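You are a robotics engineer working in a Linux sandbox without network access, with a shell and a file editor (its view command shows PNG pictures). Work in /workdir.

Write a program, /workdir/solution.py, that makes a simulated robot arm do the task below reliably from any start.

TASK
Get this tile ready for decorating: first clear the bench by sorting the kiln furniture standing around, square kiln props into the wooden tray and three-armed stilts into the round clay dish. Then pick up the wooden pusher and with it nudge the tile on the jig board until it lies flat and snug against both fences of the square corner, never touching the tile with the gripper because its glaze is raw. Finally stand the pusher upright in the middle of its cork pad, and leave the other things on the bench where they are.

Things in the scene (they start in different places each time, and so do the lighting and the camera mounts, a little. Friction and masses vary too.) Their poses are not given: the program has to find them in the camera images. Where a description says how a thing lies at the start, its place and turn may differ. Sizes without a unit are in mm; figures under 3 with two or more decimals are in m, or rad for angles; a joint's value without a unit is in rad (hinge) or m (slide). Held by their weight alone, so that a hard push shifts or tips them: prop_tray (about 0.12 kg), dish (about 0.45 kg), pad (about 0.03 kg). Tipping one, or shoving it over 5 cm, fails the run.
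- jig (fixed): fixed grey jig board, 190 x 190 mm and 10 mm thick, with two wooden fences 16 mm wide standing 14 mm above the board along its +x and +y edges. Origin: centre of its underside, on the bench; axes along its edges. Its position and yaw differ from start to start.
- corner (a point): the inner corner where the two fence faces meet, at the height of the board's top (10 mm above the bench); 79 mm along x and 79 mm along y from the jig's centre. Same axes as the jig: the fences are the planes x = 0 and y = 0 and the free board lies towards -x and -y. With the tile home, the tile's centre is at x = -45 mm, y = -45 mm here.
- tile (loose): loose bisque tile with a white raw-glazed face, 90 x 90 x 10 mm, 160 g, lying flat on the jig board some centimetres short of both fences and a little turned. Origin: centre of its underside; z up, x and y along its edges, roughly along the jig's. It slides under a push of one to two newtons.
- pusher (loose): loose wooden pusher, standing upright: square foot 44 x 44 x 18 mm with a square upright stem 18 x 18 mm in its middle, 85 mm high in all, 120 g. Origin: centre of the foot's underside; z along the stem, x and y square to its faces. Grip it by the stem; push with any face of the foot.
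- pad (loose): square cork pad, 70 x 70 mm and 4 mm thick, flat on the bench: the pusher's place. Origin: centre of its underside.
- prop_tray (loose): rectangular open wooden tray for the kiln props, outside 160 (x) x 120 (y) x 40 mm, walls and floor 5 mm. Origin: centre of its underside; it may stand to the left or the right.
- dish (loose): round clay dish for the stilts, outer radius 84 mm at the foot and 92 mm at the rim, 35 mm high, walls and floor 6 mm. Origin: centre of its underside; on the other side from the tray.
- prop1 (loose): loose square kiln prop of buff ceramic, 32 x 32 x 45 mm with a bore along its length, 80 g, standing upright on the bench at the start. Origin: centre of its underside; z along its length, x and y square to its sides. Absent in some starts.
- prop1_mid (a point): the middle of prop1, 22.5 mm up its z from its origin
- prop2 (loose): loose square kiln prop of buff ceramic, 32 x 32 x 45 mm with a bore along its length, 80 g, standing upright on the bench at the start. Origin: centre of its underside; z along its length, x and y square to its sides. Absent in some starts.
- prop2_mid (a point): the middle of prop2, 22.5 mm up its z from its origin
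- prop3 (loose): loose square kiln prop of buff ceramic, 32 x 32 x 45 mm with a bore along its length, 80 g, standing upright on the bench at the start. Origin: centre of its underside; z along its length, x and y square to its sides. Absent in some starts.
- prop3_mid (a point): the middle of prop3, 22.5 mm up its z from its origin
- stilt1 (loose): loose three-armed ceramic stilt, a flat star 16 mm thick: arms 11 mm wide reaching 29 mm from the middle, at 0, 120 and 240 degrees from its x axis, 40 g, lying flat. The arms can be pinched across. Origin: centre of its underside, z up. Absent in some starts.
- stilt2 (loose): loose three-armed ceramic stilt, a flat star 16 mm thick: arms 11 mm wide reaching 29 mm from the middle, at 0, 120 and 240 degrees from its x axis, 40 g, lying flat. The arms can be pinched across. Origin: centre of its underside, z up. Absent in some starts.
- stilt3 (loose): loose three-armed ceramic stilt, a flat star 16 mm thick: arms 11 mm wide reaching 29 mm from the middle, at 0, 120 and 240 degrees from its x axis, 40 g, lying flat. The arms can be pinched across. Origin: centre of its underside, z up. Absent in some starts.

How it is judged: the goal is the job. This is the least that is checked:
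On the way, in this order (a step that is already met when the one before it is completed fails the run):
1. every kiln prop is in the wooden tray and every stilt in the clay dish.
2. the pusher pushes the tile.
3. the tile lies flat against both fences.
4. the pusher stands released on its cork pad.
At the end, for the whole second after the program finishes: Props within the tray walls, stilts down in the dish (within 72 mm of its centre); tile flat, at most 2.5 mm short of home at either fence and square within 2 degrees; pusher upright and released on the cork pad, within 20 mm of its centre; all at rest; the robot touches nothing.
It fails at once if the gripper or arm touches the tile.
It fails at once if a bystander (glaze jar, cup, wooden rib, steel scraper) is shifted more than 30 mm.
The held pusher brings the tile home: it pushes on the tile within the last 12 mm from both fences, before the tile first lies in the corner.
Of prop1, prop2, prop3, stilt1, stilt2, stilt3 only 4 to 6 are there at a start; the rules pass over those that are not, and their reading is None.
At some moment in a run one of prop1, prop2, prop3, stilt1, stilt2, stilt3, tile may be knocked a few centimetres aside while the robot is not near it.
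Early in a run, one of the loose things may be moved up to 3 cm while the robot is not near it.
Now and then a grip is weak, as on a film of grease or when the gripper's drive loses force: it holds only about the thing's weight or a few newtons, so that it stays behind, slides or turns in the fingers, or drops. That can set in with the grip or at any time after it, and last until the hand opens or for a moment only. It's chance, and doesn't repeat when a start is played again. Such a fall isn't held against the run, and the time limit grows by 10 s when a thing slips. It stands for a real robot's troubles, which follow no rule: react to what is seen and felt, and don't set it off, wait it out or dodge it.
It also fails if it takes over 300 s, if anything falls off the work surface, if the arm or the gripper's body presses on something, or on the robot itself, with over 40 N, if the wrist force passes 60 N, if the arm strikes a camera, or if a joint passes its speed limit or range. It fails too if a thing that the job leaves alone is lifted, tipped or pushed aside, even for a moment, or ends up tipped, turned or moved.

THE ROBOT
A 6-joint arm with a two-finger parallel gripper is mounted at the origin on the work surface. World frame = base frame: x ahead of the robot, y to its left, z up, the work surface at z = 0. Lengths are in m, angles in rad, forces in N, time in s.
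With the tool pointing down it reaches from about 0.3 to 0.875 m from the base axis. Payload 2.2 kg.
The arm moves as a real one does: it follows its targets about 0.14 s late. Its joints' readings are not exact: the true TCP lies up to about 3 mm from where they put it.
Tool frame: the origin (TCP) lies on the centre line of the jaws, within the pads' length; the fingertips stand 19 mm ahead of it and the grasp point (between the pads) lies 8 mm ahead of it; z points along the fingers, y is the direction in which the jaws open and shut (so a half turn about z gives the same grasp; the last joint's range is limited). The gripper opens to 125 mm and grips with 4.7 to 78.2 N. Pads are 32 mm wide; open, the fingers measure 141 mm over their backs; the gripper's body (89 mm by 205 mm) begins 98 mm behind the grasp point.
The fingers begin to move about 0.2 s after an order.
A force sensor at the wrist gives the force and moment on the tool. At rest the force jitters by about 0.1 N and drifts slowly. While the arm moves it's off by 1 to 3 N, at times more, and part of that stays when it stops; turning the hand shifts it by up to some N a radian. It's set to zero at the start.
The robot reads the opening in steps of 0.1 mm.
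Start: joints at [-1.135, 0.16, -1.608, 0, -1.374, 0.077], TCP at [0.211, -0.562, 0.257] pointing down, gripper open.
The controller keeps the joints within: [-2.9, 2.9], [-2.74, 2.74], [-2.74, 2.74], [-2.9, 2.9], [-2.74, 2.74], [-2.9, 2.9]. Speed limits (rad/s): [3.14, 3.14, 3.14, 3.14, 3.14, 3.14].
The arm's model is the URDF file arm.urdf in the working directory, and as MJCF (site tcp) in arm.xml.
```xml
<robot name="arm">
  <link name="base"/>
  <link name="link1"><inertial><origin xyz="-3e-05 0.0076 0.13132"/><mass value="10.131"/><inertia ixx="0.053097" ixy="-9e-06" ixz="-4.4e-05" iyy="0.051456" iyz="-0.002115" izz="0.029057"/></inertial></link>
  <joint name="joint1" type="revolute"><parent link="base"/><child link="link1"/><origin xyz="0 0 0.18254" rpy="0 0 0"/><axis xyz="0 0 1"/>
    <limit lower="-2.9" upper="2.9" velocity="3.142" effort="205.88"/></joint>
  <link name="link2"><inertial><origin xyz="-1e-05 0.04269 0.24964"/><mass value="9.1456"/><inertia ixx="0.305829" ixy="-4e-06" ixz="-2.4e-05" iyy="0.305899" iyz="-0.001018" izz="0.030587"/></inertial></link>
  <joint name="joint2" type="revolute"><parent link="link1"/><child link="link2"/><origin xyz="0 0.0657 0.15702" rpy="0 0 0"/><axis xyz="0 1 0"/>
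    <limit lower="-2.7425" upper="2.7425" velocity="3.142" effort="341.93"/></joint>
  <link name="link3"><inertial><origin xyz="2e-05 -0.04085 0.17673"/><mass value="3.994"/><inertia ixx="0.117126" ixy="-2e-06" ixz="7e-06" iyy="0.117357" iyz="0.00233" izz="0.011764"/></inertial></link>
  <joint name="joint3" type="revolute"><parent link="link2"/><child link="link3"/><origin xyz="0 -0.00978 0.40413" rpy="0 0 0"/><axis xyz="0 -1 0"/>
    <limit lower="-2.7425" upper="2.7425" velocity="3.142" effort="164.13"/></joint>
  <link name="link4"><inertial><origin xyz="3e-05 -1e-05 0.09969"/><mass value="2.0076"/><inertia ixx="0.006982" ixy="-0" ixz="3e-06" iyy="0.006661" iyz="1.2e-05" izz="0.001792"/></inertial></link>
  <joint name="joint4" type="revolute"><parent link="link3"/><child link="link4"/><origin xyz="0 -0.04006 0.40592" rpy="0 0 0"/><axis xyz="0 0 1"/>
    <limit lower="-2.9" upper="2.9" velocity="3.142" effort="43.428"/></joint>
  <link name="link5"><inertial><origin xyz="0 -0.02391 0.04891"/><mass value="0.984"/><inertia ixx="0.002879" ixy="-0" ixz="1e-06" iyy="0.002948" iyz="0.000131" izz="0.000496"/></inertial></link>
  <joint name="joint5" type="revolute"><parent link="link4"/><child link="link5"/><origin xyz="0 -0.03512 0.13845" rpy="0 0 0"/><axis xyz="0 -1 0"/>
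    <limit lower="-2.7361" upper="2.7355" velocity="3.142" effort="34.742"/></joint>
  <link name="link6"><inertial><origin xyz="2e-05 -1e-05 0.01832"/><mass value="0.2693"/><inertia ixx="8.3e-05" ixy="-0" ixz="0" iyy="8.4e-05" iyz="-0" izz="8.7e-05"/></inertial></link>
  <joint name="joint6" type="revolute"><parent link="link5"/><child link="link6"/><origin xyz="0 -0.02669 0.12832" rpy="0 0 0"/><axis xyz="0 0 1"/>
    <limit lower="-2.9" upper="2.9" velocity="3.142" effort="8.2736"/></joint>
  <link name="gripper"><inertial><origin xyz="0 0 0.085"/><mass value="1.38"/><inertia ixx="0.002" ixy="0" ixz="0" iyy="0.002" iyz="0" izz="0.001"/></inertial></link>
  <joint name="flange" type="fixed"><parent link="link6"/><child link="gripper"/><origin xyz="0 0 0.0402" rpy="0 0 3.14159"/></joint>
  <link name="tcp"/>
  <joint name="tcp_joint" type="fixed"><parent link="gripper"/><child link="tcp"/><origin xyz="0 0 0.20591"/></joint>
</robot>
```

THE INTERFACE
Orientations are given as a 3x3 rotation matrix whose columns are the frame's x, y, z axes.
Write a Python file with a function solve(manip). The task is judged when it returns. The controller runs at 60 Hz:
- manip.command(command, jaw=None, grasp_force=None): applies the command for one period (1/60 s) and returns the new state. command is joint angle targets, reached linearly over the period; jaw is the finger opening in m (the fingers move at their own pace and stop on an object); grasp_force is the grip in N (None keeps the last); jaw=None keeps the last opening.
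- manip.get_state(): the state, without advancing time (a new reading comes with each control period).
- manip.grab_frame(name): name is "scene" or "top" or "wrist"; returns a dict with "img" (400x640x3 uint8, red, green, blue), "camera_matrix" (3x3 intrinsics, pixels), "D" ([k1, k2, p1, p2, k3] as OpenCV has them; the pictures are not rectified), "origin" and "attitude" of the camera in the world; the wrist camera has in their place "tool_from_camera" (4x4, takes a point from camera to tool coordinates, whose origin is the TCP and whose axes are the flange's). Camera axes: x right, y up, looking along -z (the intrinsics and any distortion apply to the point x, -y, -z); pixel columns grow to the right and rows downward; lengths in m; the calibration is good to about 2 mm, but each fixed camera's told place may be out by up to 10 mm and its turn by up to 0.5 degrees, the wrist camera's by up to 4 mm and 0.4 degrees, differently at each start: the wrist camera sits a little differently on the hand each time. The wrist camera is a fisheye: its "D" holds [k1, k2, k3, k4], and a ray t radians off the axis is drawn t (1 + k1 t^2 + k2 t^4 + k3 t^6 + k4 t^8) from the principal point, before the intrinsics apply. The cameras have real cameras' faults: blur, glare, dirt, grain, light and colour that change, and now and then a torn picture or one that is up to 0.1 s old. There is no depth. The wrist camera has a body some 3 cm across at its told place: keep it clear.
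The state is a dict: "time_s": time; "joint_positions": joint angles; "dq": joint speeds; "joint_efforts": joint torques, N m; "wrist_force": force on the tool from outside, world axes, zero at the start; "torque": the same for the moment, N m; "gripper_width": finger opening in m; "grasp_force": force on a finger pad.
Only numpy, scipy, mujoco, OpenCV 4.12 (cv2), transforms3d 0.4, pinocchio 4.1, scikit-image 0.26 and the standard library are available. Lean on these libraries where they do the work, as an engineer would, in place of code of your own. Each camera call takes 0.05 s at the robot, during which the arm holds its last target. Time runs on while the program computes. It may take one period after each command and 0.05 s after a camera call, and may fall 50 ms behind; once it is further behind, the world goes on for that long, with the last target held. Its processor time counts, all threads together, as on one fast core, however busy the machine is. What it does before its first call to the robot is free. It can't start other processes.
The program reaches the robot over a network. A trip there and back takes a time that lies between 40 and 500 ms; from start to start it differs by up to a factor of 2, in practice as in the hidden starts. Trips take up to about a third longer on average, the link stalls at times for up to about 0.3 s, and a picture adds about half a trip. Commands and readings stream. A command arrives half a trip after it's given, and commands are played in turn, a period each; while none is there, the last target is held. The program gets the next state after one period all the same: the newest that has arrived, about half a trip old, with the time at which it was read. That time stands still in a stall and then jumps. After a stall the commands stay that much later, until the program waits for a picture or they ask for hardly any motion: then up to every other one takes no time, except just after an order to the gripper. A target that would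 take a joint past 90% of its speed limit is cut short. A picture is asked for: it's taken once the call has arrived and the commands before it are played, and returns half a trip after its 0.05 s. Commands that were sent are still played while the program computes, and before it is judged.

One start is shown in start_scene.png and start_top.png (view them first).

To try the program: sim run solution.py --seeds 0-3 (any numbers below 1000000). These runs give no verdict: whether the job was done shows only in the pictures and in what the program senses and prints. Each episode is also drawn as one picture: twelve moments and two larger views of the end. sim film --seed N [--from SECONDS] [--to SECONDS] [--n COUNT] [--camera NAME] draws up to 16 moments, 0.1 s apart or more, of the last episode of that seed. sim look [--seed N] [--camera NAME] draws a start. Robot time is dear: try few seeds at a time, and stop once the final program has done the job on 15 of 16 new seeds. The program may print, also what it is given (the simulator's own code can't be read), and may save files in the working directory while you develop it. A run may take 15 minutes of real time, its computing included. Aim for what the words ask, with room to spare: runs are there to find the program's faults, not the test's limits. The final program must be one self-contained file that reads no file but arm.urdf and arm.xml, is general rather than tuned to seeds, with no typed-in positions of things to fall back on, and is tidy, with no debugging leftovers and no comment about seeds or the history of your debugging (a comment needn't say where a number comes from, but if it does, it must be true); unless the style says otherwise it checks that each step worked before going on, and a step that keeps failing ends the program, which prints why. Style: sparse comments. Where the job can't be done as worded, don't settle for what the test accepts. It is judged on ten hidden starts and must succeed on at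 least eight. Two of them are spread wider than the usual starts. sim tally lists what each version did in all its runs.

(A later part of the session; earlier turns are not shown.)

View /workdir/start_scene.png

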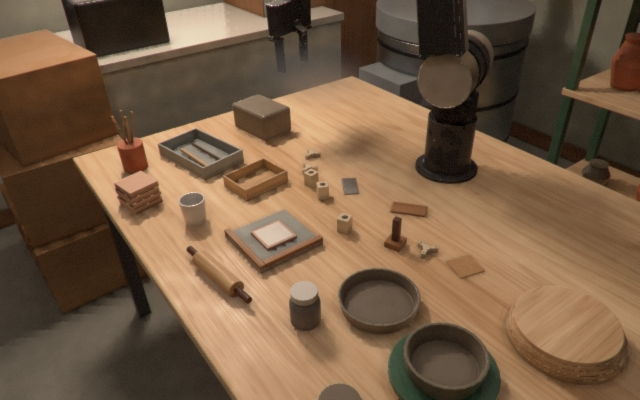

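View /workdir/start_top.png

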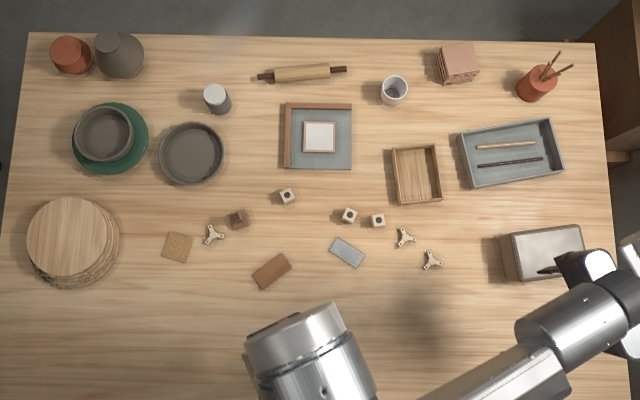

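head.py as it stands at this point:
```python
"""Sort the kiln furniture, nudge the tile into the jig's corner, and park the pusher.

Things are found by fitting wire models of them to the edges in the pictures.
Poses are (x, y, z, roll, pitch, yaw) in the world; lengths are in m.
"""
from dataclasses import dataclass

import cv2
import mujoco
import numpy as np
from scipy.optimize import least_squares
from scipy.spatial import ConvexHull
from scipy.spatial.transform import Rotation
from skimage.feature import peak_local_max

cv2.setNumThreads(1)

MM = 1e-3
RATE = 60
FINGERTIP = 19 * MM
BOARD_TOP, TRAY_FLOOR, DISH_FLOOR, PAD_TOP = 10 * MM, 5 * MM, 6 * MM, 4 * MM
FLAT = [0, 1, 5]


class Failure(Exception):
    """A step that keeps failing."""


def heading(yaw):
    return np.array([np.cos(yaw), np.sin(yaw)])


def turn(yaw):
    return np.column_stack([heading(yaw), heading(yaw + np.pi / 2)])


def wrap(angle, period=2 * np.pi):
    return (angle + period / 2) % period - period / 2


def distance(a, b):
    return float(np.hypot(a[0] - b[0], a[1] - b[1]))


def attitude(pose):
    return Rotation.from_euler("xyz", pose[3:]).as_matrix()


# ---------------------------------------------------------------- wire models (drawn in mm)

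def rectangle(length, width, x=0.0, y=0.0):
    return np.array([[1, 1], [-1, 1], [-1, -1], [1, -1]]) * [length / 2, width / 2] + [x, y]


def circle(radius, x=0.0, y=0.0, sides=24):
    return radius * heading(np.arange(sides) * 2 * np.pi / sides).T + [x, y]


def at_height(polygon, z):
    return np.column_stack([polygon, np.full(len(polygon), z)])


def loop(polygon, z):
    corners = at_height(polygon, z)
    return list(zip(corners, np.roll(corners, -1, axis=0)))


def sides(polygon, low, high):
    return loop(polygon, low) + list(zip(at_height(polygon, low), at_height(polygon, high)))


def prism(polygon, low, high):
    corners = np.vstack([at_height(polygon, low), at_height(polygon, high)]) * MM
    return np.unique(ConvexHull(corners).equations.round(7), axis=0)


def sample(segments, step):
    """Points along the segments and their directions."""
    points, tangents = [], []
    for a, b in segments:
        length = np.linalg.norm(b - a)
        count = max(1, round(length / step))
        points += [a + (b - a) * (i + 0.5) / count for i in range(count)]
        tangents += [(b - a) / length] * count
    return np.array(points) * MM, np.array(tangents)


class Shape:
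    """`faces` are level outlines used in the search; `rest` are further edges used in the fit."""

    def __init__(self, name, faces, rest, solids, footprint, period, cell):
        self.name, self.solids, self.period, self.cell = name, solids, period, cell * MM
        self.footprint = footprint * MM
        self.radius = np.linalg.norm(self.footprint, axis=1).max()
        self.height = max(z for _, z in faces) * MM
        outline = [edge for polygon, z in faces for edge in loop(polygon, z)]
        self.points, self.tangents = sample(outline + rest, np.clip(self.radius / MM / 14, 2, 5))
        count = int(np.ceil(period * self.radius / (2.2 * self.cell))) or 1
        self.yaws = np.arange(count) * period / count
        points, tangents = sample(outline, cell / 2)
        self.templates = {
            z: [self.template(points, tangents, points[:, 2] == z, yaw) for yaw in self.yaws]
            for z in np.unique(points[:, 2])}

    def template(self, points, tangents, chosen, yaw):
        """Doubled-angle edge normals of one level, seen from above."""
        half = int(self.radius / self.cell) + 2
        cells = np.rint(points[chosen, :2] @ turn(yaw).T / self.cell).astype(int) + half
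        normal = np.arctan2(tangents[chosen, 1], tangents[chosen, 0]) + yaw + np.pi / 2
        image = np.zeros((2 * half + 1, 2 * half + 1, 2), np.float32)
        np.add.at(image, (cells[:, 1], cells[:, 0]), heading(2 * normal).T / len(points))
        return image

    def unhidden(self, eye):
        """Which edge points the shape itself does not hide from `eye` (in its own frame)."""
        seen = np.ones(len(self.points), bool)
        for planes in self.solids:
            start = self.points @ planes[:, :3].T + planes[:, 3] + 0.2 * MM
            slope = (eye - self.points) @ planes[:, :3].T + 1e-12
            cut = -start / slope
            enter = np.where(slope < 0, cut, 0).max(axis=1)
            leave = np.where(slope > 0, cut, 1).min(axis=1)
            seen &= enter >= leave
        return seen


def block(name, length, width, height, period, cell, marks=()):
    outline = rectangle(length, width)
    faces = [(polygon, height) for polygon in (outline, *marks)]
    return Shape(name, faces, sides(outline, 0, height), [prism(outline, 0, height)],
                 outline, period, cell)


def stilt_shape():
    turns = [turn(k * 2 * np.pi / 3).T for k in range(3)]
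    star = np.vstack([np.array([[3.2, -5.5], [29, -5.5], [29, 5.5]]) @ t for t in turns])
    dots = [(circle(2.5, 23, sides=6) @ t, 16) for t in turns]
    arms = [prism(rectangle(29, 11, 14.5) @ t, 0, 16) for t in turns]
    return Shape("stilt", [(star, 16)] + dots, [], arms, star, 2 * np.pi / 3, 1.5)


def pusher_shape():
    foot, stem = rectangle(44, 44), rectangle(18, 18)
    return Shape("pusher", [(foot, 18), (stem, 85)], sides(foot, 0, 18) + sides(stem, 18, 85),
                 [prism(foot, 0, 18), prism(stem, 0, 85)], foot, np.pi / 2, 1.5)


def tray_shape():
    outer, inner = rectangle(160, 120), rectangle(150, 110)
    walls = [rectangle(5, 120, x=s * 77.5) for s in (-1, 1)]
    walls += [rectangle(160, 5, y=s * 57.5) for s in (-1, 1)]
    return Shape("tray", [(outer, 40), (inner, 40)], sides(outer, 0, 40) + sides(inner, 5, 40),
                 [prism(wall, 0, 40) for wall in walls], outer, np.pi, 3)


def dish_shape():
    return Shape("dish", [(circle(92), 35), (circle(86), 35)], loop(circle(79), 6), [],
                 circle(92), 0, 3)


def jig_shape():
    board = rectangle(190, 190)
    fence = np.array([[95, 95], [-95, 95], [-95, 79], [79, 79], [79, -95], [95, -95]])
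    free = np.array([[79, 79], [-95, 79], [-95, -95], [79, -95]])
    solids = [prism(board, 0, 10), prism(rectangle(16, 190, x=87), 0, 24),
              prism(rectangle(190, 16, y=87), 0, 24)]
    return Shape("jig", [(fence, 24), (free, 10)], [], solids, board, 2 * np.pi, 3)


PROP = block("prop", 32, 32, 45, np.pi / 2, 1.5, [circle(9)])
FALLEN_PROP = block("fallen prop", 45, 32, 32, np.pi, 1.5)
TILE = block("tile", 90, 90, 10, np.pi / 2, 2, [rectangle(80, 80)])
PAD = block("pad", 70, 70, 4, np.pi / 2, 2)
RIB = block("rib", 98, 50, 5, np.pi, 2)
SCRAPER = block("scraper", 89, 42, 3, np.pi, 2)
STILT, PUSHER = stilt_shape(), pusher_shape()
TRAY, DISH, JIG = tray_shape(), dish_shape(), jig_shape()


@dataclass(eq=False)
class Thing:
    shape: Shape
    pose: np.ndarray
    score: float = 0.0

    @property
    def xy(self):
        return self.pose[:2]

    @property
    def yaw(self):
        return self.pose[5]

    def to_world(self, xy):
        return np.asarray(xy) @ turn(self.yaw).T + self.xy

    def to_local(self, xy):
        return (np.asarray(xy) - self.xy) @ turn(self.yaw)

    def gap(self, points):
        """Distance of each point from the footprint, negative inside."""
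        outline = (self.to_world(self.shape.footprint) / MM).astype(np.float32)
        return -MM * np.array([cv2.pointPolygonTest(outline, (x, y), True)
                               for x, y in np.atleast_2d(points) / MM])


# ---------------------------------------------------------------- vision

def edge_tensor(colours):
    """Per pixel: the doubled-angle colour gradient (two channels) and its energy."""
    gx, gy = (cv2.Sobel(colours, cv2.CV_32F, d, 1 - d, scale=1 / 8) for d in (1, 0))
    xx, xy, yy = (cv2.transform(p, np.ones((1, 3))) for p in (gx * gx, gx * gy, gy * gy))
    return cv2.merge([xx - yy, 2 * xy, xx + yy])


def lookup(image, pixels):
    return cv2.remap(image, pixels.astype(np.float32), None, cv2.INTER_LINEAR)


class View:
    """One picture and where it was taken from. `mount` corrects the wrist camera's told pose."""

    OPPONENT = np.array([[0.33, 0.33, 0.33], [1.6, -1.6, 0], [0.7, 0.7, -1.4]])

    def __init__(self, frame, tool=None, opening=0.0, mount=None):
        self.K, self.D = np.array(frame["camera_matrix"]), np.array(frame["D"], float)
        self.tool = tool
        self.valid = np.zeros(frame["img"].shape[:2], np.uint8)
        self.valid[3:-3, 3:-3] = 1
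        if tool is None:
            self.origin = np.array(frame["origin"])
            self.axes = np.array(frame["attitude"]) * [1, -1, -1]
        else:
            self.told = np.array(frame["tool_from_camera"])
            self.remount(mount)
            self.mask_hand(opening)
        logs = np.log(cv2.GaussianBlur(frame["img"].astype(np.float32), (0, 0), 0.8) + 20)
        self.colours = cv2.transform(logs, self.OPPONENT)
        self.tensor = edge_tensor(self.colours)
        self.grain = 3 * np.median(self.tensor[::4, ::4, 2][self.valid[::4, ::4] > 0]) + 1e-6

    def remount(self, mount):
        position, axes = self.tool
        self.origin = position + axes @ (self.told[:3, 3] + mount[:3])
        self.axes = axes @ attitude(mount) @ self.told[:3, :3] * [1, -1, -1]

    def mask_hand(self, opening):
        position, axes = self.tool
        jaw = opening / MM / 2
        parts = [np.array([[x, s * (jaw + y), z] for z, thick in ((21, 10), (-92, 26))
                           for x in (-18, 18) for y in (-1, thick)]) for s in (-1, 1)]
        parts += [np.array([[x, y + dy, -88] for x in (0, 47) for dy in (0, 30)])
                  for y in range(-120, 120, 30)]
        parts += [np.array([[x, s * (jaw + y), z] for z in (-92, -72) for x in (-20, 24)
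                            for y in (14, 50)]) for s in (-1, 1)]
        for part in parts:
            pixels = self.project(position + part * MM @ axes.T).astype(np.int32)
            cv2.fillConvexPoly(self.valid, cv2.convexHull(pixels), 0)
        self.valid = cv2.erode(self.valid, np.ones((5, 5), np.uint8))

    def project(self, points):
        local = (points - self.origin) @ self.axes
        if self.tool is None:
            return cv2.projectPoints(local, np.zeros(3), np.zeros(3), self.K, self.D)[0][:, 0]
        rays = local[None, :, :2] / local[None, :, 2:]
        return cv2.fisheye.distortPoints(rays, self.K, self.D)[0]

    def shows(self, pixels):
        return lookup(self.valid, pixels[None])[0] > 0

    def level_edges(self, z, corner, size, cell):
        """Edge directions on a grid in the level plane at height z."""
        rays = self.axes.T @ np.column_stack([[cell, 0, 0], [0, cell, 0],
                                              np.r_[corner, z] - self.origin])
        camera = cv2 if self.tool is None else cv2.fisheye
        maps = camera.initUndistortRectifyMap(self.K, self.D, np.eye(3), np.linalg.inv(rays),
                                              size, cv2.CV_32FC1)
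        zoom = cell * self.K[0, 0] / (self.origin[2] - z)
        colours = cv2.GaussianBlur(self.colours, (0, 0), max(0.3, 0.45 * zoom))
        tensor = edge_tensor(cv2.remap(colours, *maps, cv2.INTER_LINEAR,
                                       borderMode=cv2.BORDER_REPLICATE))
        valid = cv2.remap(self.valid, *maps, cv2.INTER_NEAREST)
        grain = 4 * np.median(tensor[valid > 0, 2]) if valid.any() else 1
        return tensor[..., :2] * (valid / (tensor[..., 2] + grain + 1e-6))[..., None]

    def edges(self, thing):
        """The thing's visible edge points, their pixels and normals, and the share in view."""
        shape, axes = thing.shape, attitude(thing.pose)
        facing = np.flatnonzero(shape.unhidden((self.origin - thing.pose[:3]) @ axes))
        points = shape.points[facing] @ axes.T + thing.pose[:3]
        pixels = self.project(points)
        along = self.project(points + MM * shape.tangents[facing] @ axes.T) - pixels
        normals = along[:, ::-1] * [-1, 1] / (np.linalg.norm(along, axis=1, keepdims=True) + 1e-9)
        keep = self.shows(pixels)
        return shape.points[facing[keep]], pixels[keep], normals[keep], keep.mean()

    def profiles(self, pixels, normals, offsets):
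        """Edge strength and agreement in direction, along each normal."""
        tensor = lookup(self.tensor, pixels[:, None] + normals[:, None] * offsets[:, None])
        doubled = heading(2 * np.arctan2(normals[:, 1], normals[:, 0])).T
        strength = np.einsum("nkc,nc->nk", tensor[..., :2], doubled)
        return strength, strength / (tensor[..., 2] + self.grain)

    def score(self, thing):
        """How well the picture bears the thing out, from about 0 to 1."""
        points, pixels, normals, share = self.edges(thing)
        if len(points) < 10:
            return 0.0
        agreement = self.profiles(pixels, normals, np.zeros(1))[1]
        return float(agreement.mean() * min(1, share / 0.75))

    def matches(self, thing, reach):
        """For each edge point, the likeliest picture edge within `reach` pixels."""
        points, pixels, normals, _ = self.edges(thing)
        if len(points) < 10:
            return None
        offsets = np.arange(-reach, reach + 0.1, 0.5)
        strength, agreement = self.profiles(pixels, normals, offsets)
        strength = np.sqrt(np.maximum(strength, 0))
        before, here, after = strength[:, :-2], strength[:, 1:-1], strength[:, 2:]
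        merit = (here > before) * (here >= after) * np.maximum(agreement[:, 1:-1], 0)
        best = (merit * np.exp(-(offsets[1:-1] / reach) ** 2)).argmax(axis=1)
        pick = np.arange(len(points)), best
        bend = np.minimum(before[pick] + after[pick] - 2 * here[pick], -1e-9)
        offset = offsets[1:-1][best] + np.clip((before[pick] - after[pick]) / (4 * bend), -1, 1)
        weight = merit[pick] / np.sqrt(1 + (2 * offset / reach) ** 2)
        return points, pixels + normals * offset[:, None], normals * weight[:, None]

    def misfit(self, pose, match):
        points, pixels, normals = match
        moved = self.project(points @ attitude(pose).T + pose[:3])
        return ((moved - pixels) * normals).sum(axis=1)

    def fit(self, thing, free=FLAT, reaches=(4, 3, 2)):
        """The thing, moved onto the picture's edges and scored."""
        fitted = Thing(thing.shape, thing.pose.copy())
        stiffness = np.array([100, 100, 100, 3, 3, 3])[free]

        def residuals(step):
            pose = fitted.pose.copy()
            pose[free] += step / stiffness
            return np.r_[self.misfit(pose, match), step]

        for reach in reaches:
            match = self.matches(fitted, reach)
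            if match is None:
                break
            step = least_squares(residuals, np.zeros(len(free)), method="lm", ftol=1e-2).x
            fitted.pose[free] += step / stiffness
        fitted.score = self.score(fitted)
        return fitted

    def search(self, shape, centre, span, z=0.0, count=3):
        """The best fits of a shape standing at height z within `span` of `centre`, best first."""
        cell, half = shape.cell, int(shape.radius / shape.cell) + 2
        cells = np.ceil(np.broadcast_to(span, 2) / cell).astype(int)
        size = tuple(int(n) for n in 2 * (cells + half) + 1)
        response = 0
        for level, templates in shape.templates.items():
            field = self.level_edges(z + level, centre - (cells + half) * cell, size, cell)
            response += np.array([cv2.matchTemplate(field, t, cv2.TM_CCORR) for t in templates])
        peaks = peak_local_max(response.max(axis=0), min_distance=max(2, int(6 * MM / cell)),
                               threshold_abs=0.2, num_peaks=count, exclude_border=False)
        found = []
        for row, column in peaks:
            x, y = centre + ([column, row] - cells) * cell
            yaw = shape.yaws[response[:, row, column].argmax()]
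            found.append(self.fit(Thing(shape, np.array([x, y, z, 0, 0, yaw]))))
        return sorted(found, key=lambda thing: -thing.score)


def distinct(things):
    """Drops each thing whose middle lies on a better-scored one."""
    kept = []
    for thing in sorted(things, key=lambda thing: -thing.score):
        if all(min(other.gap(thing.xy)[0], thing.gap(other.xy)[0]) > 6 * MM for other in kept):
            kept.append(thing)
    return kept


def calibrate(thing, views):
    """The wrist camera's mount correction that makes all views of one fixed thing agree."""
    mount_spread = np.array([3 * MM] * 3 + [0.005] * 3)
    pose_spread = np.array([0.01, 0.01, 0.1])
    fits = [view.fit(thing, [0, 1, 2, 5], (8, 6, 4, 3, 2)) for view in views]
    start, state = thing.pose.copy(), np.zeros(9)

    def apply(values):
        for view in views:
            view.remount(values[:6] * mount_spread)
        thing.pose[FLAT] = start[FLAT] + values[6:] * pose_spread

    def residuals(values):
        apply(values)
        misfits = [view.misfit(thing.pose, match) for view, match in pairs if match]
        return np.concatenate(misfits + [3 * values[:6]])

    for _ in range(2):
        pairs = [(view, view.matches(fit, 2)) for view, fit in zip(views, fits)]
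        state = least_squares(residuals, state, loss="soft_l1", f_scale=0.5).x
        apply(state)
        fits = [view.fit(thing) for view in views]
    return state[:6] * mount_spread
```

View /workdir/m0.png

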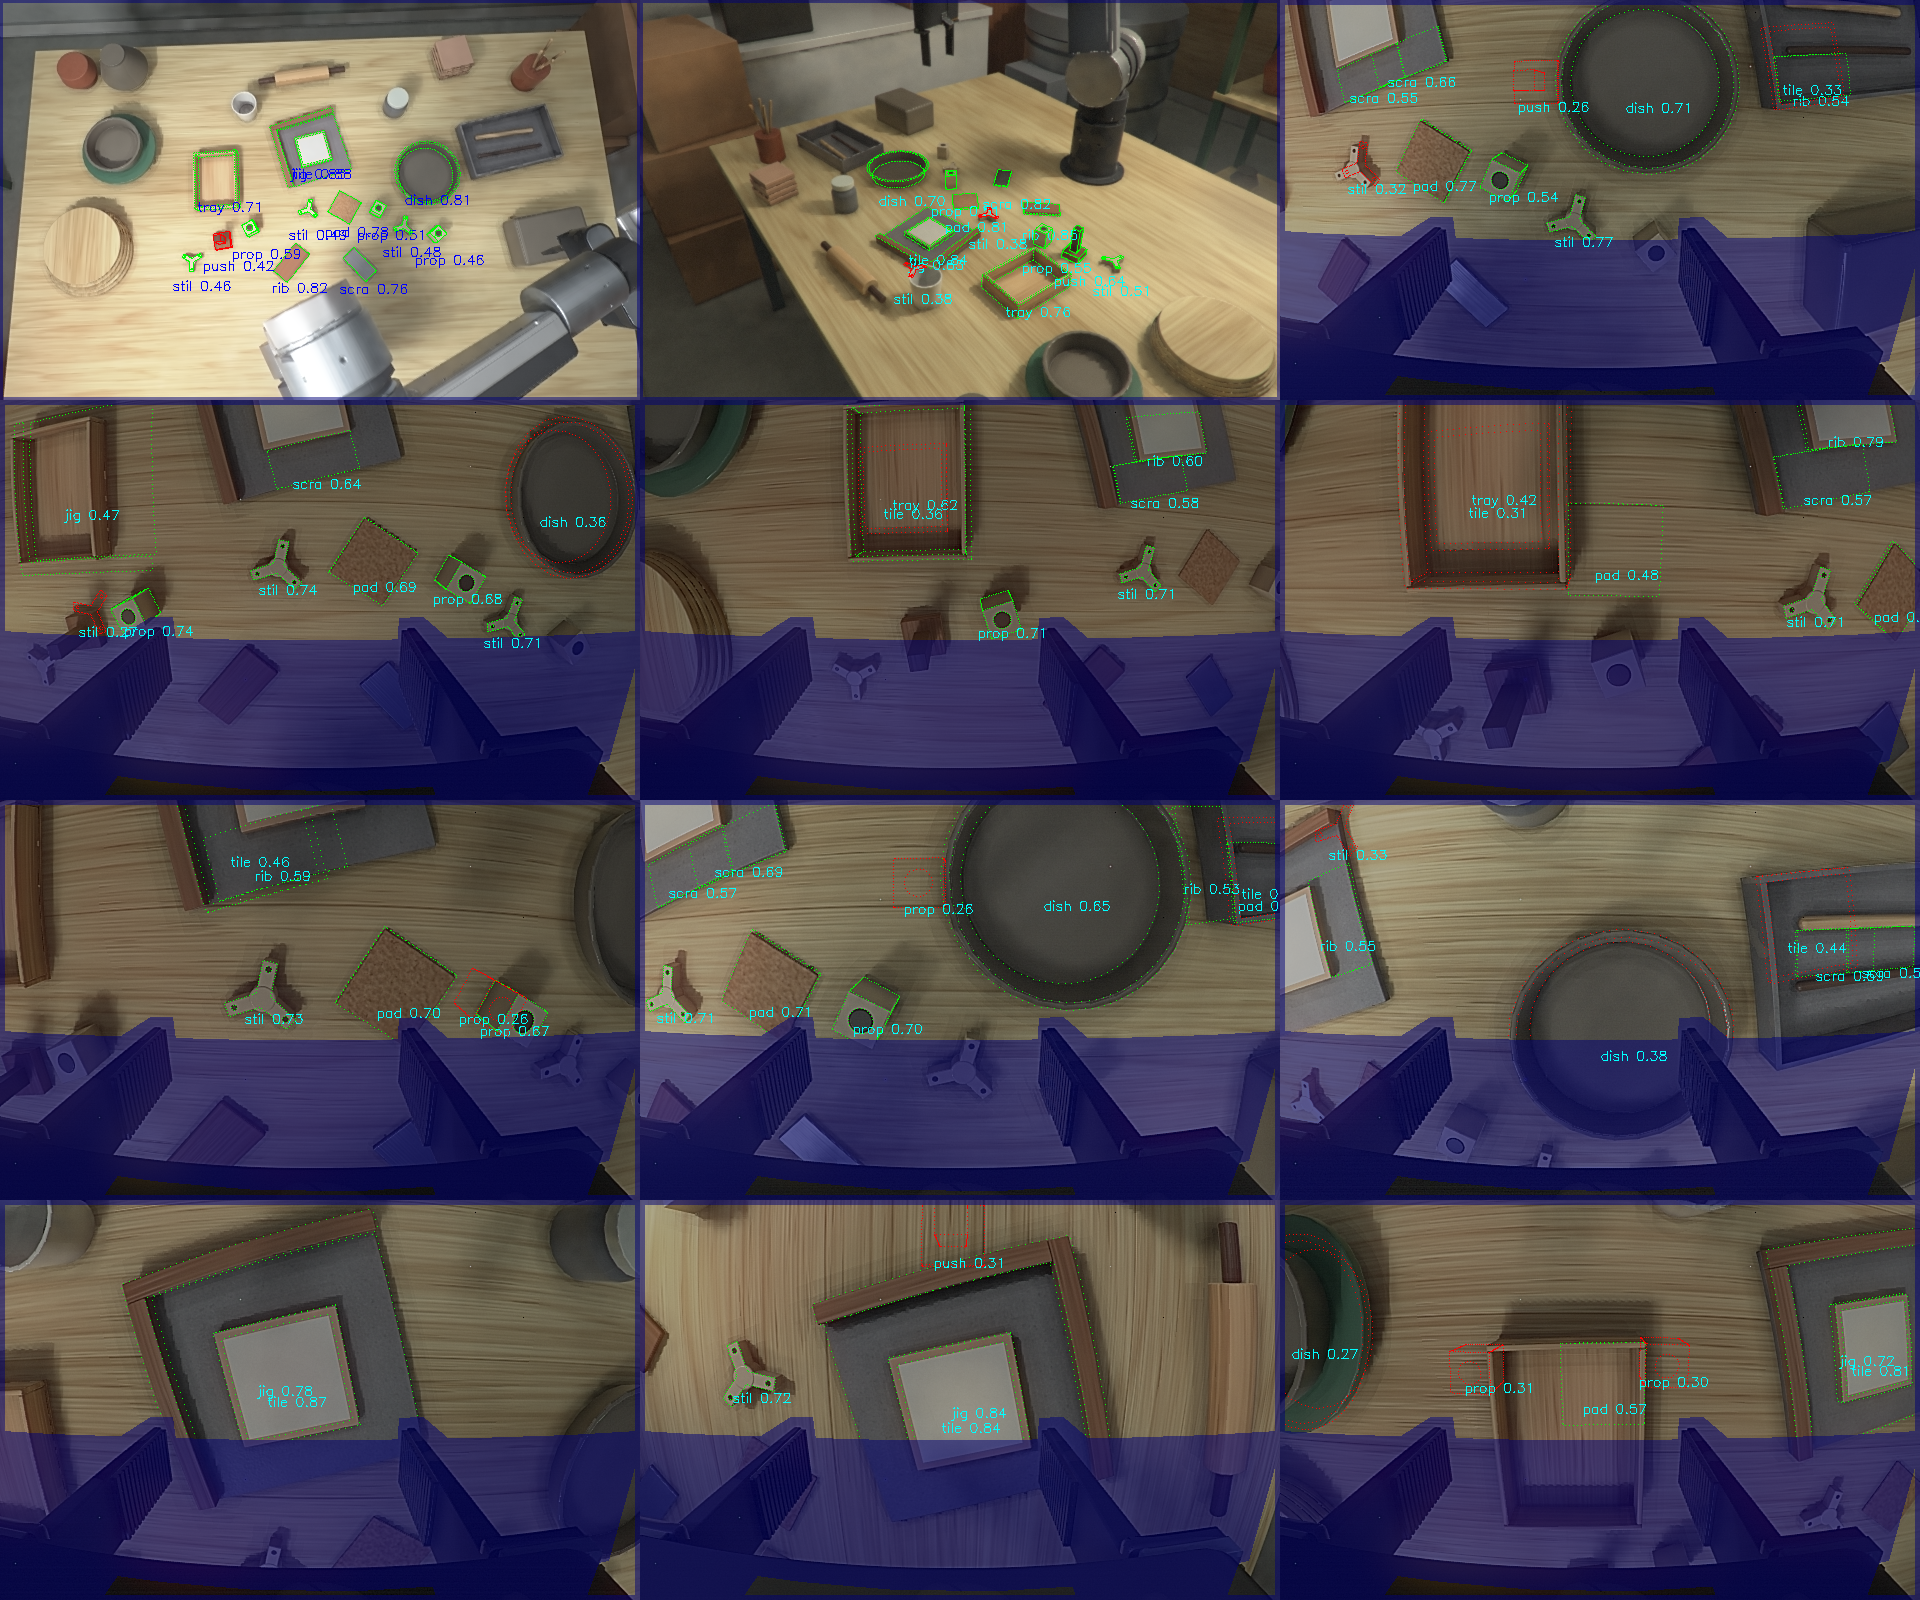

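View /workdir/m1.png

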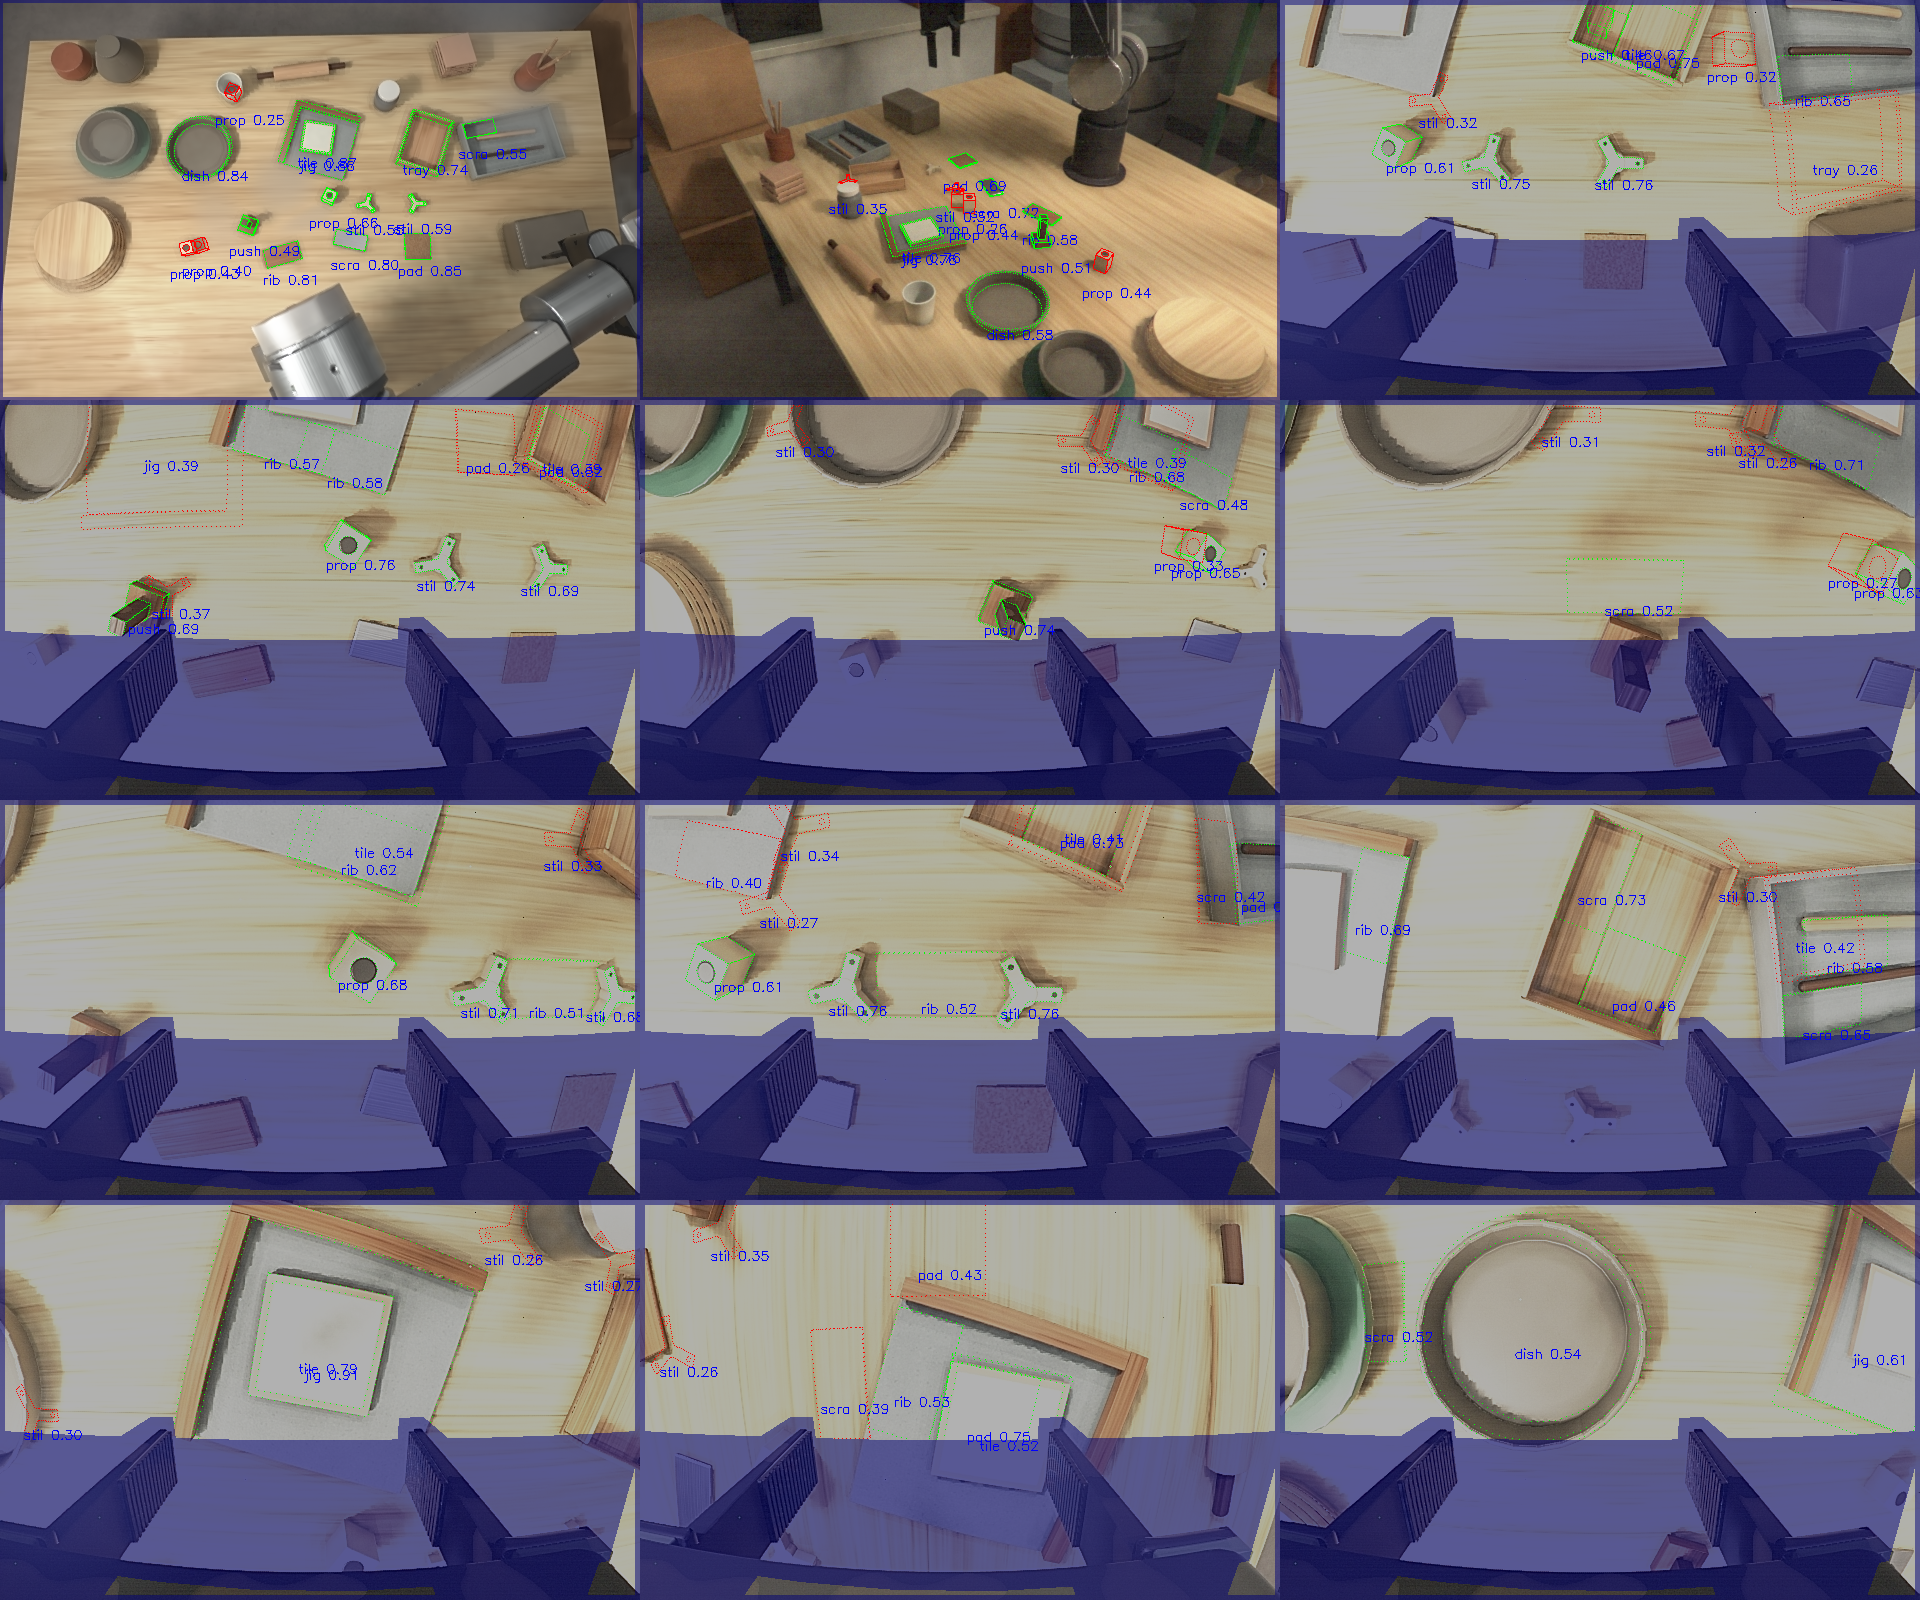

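```bash
cd /workdir; python - <<'E'
s=open('head.py').read()
def rep(a,b):
    global s
    assert a in s,a
    s=s.replace(a,b)
rep("from scipy.spatial import ConvexHull","from scipy.signal import fftconvolve\nfrom scipy.spatial import ConvexHull")
rep('''            z: [self.template(points, tangents, points[:, 2] == z, yaw) for yaw in self.yaws]
''','''            z: np.array([self.template(points, tangents, z, yaw) for yaw in self.yaws])
''')
rep('''chosen, yaw):
        """Doubled-angle edge normals of one level, seen from above."""
        half = int(self.radius / self.cell) + 2
''','''z, yaw):
        """Convolution kernel of one level's edge normals, as complex doubled angles."""
        half, chosen = int(self.radius / self.cell) + 2, points[:, 2] == z
''')
rep('''2 * half + 1, 2), np.float32)
        np.add.at(image, (cells[:, 1], cells[:, 0]), heading(2 * normal).T / len(points))
        return image''','''2 * half + 1), np.complex64)
        np.add.at(image, (cells[:, 1], cells[:, 0]), np.exp(-2j * normal) / len(points))
        return image[::-1, ::-1]''')
rep('''        return tensor[..., :2] * (valid / (tensor[..., 2] + grain + 1e-6))[..., None]''',
'''        return (tensor[..., 0] + 1j * tensor[..., 1]) * valid / (tensor[..., 2] + grain + 1e-6)''')
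rep("np.array([cv2.matchTemplate(field, t, cv2.TM_CCORR) for t in templates])",'fftconvolve(field[None], templates, "valid", axes=(1, 2)).real')
rep("for x in (0, 47) for dy in (0, 30)])\n                  for y in range(-120, 120, 30)]","for x in (-30, 14) for dy in (0, 30)])\n                  for y in range(-150, 150, 30)]")
rep("for z in (-92, -72) for x in (-20, 24)\n                            for y in (14, 50)","for z in (-92, -70) for x in (-20, 16)\n                            for y in (14, 60)")
s=s.replace(", 1.5)",", 1.8)").replace(", 1.5, [",", 1.8, [").replace("np.pi / 2, 2)","np.pi / 2, 3)").replace("np.pi, 2)","np.pi, 3)").replace("np.pi, 3)\n\n\ndef dish","np.pi, 4)\n\n\ndef dish").replace("2 * np.pi, 3)","2 * np.pi, 4)")
open('head.py','w').write(s)
E
OMP_NUM_THREADS=1 python tv.py
```

View /workdir/m1.png

```text
1.28 1.06 0.57 0.59 0.6 0.64 0.58 0.61 0.7 0.62 0.63 0.6 [0.6077 0.0128 0.     0.     0.     0.258 ]
[ 0.0021  0.001  -0.0021  0.0001 -0.0013 -0.0072] [0.6091 0.012  0.     0.     0.     0.2642] [0.8643896225880127, 0.8682422948687473, 0.44040393616705437] 0.08609959899999886
1.3 1.24 0.55 0.71 0.62 0.59 0.6 0.68 0.63 0.62 0.62 0.75 [ 0.6203 -0.0236  0.      0.      0.      5.9741]
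[ 0.0018 -0.0009 -0.0016  0.0019  0.0005 -0.0017] [ 0.6221 -0.0216  0.      0.      0.      5.9841] [0.9267072590017926, 0.9079866210348014, 0.3709395122805557] 0.07489072299999933
1.34 1.13 0.69 0.8 0.6 0.64 0.77 0.6 0.67 0.75 0.61 0.63 [ 0.6283 -0.0435  0.      0.      0.      6.0174]
[ 0.0041 -0.0023 -0.0027  0.003  -0.0049 -0.0132] [ 0.6312 -0.0418  0.      0.      0.      6.0344] [0.8966972814632437, 0.7544713888532419, 0.31519515173331514] 0.09515453999999934
```

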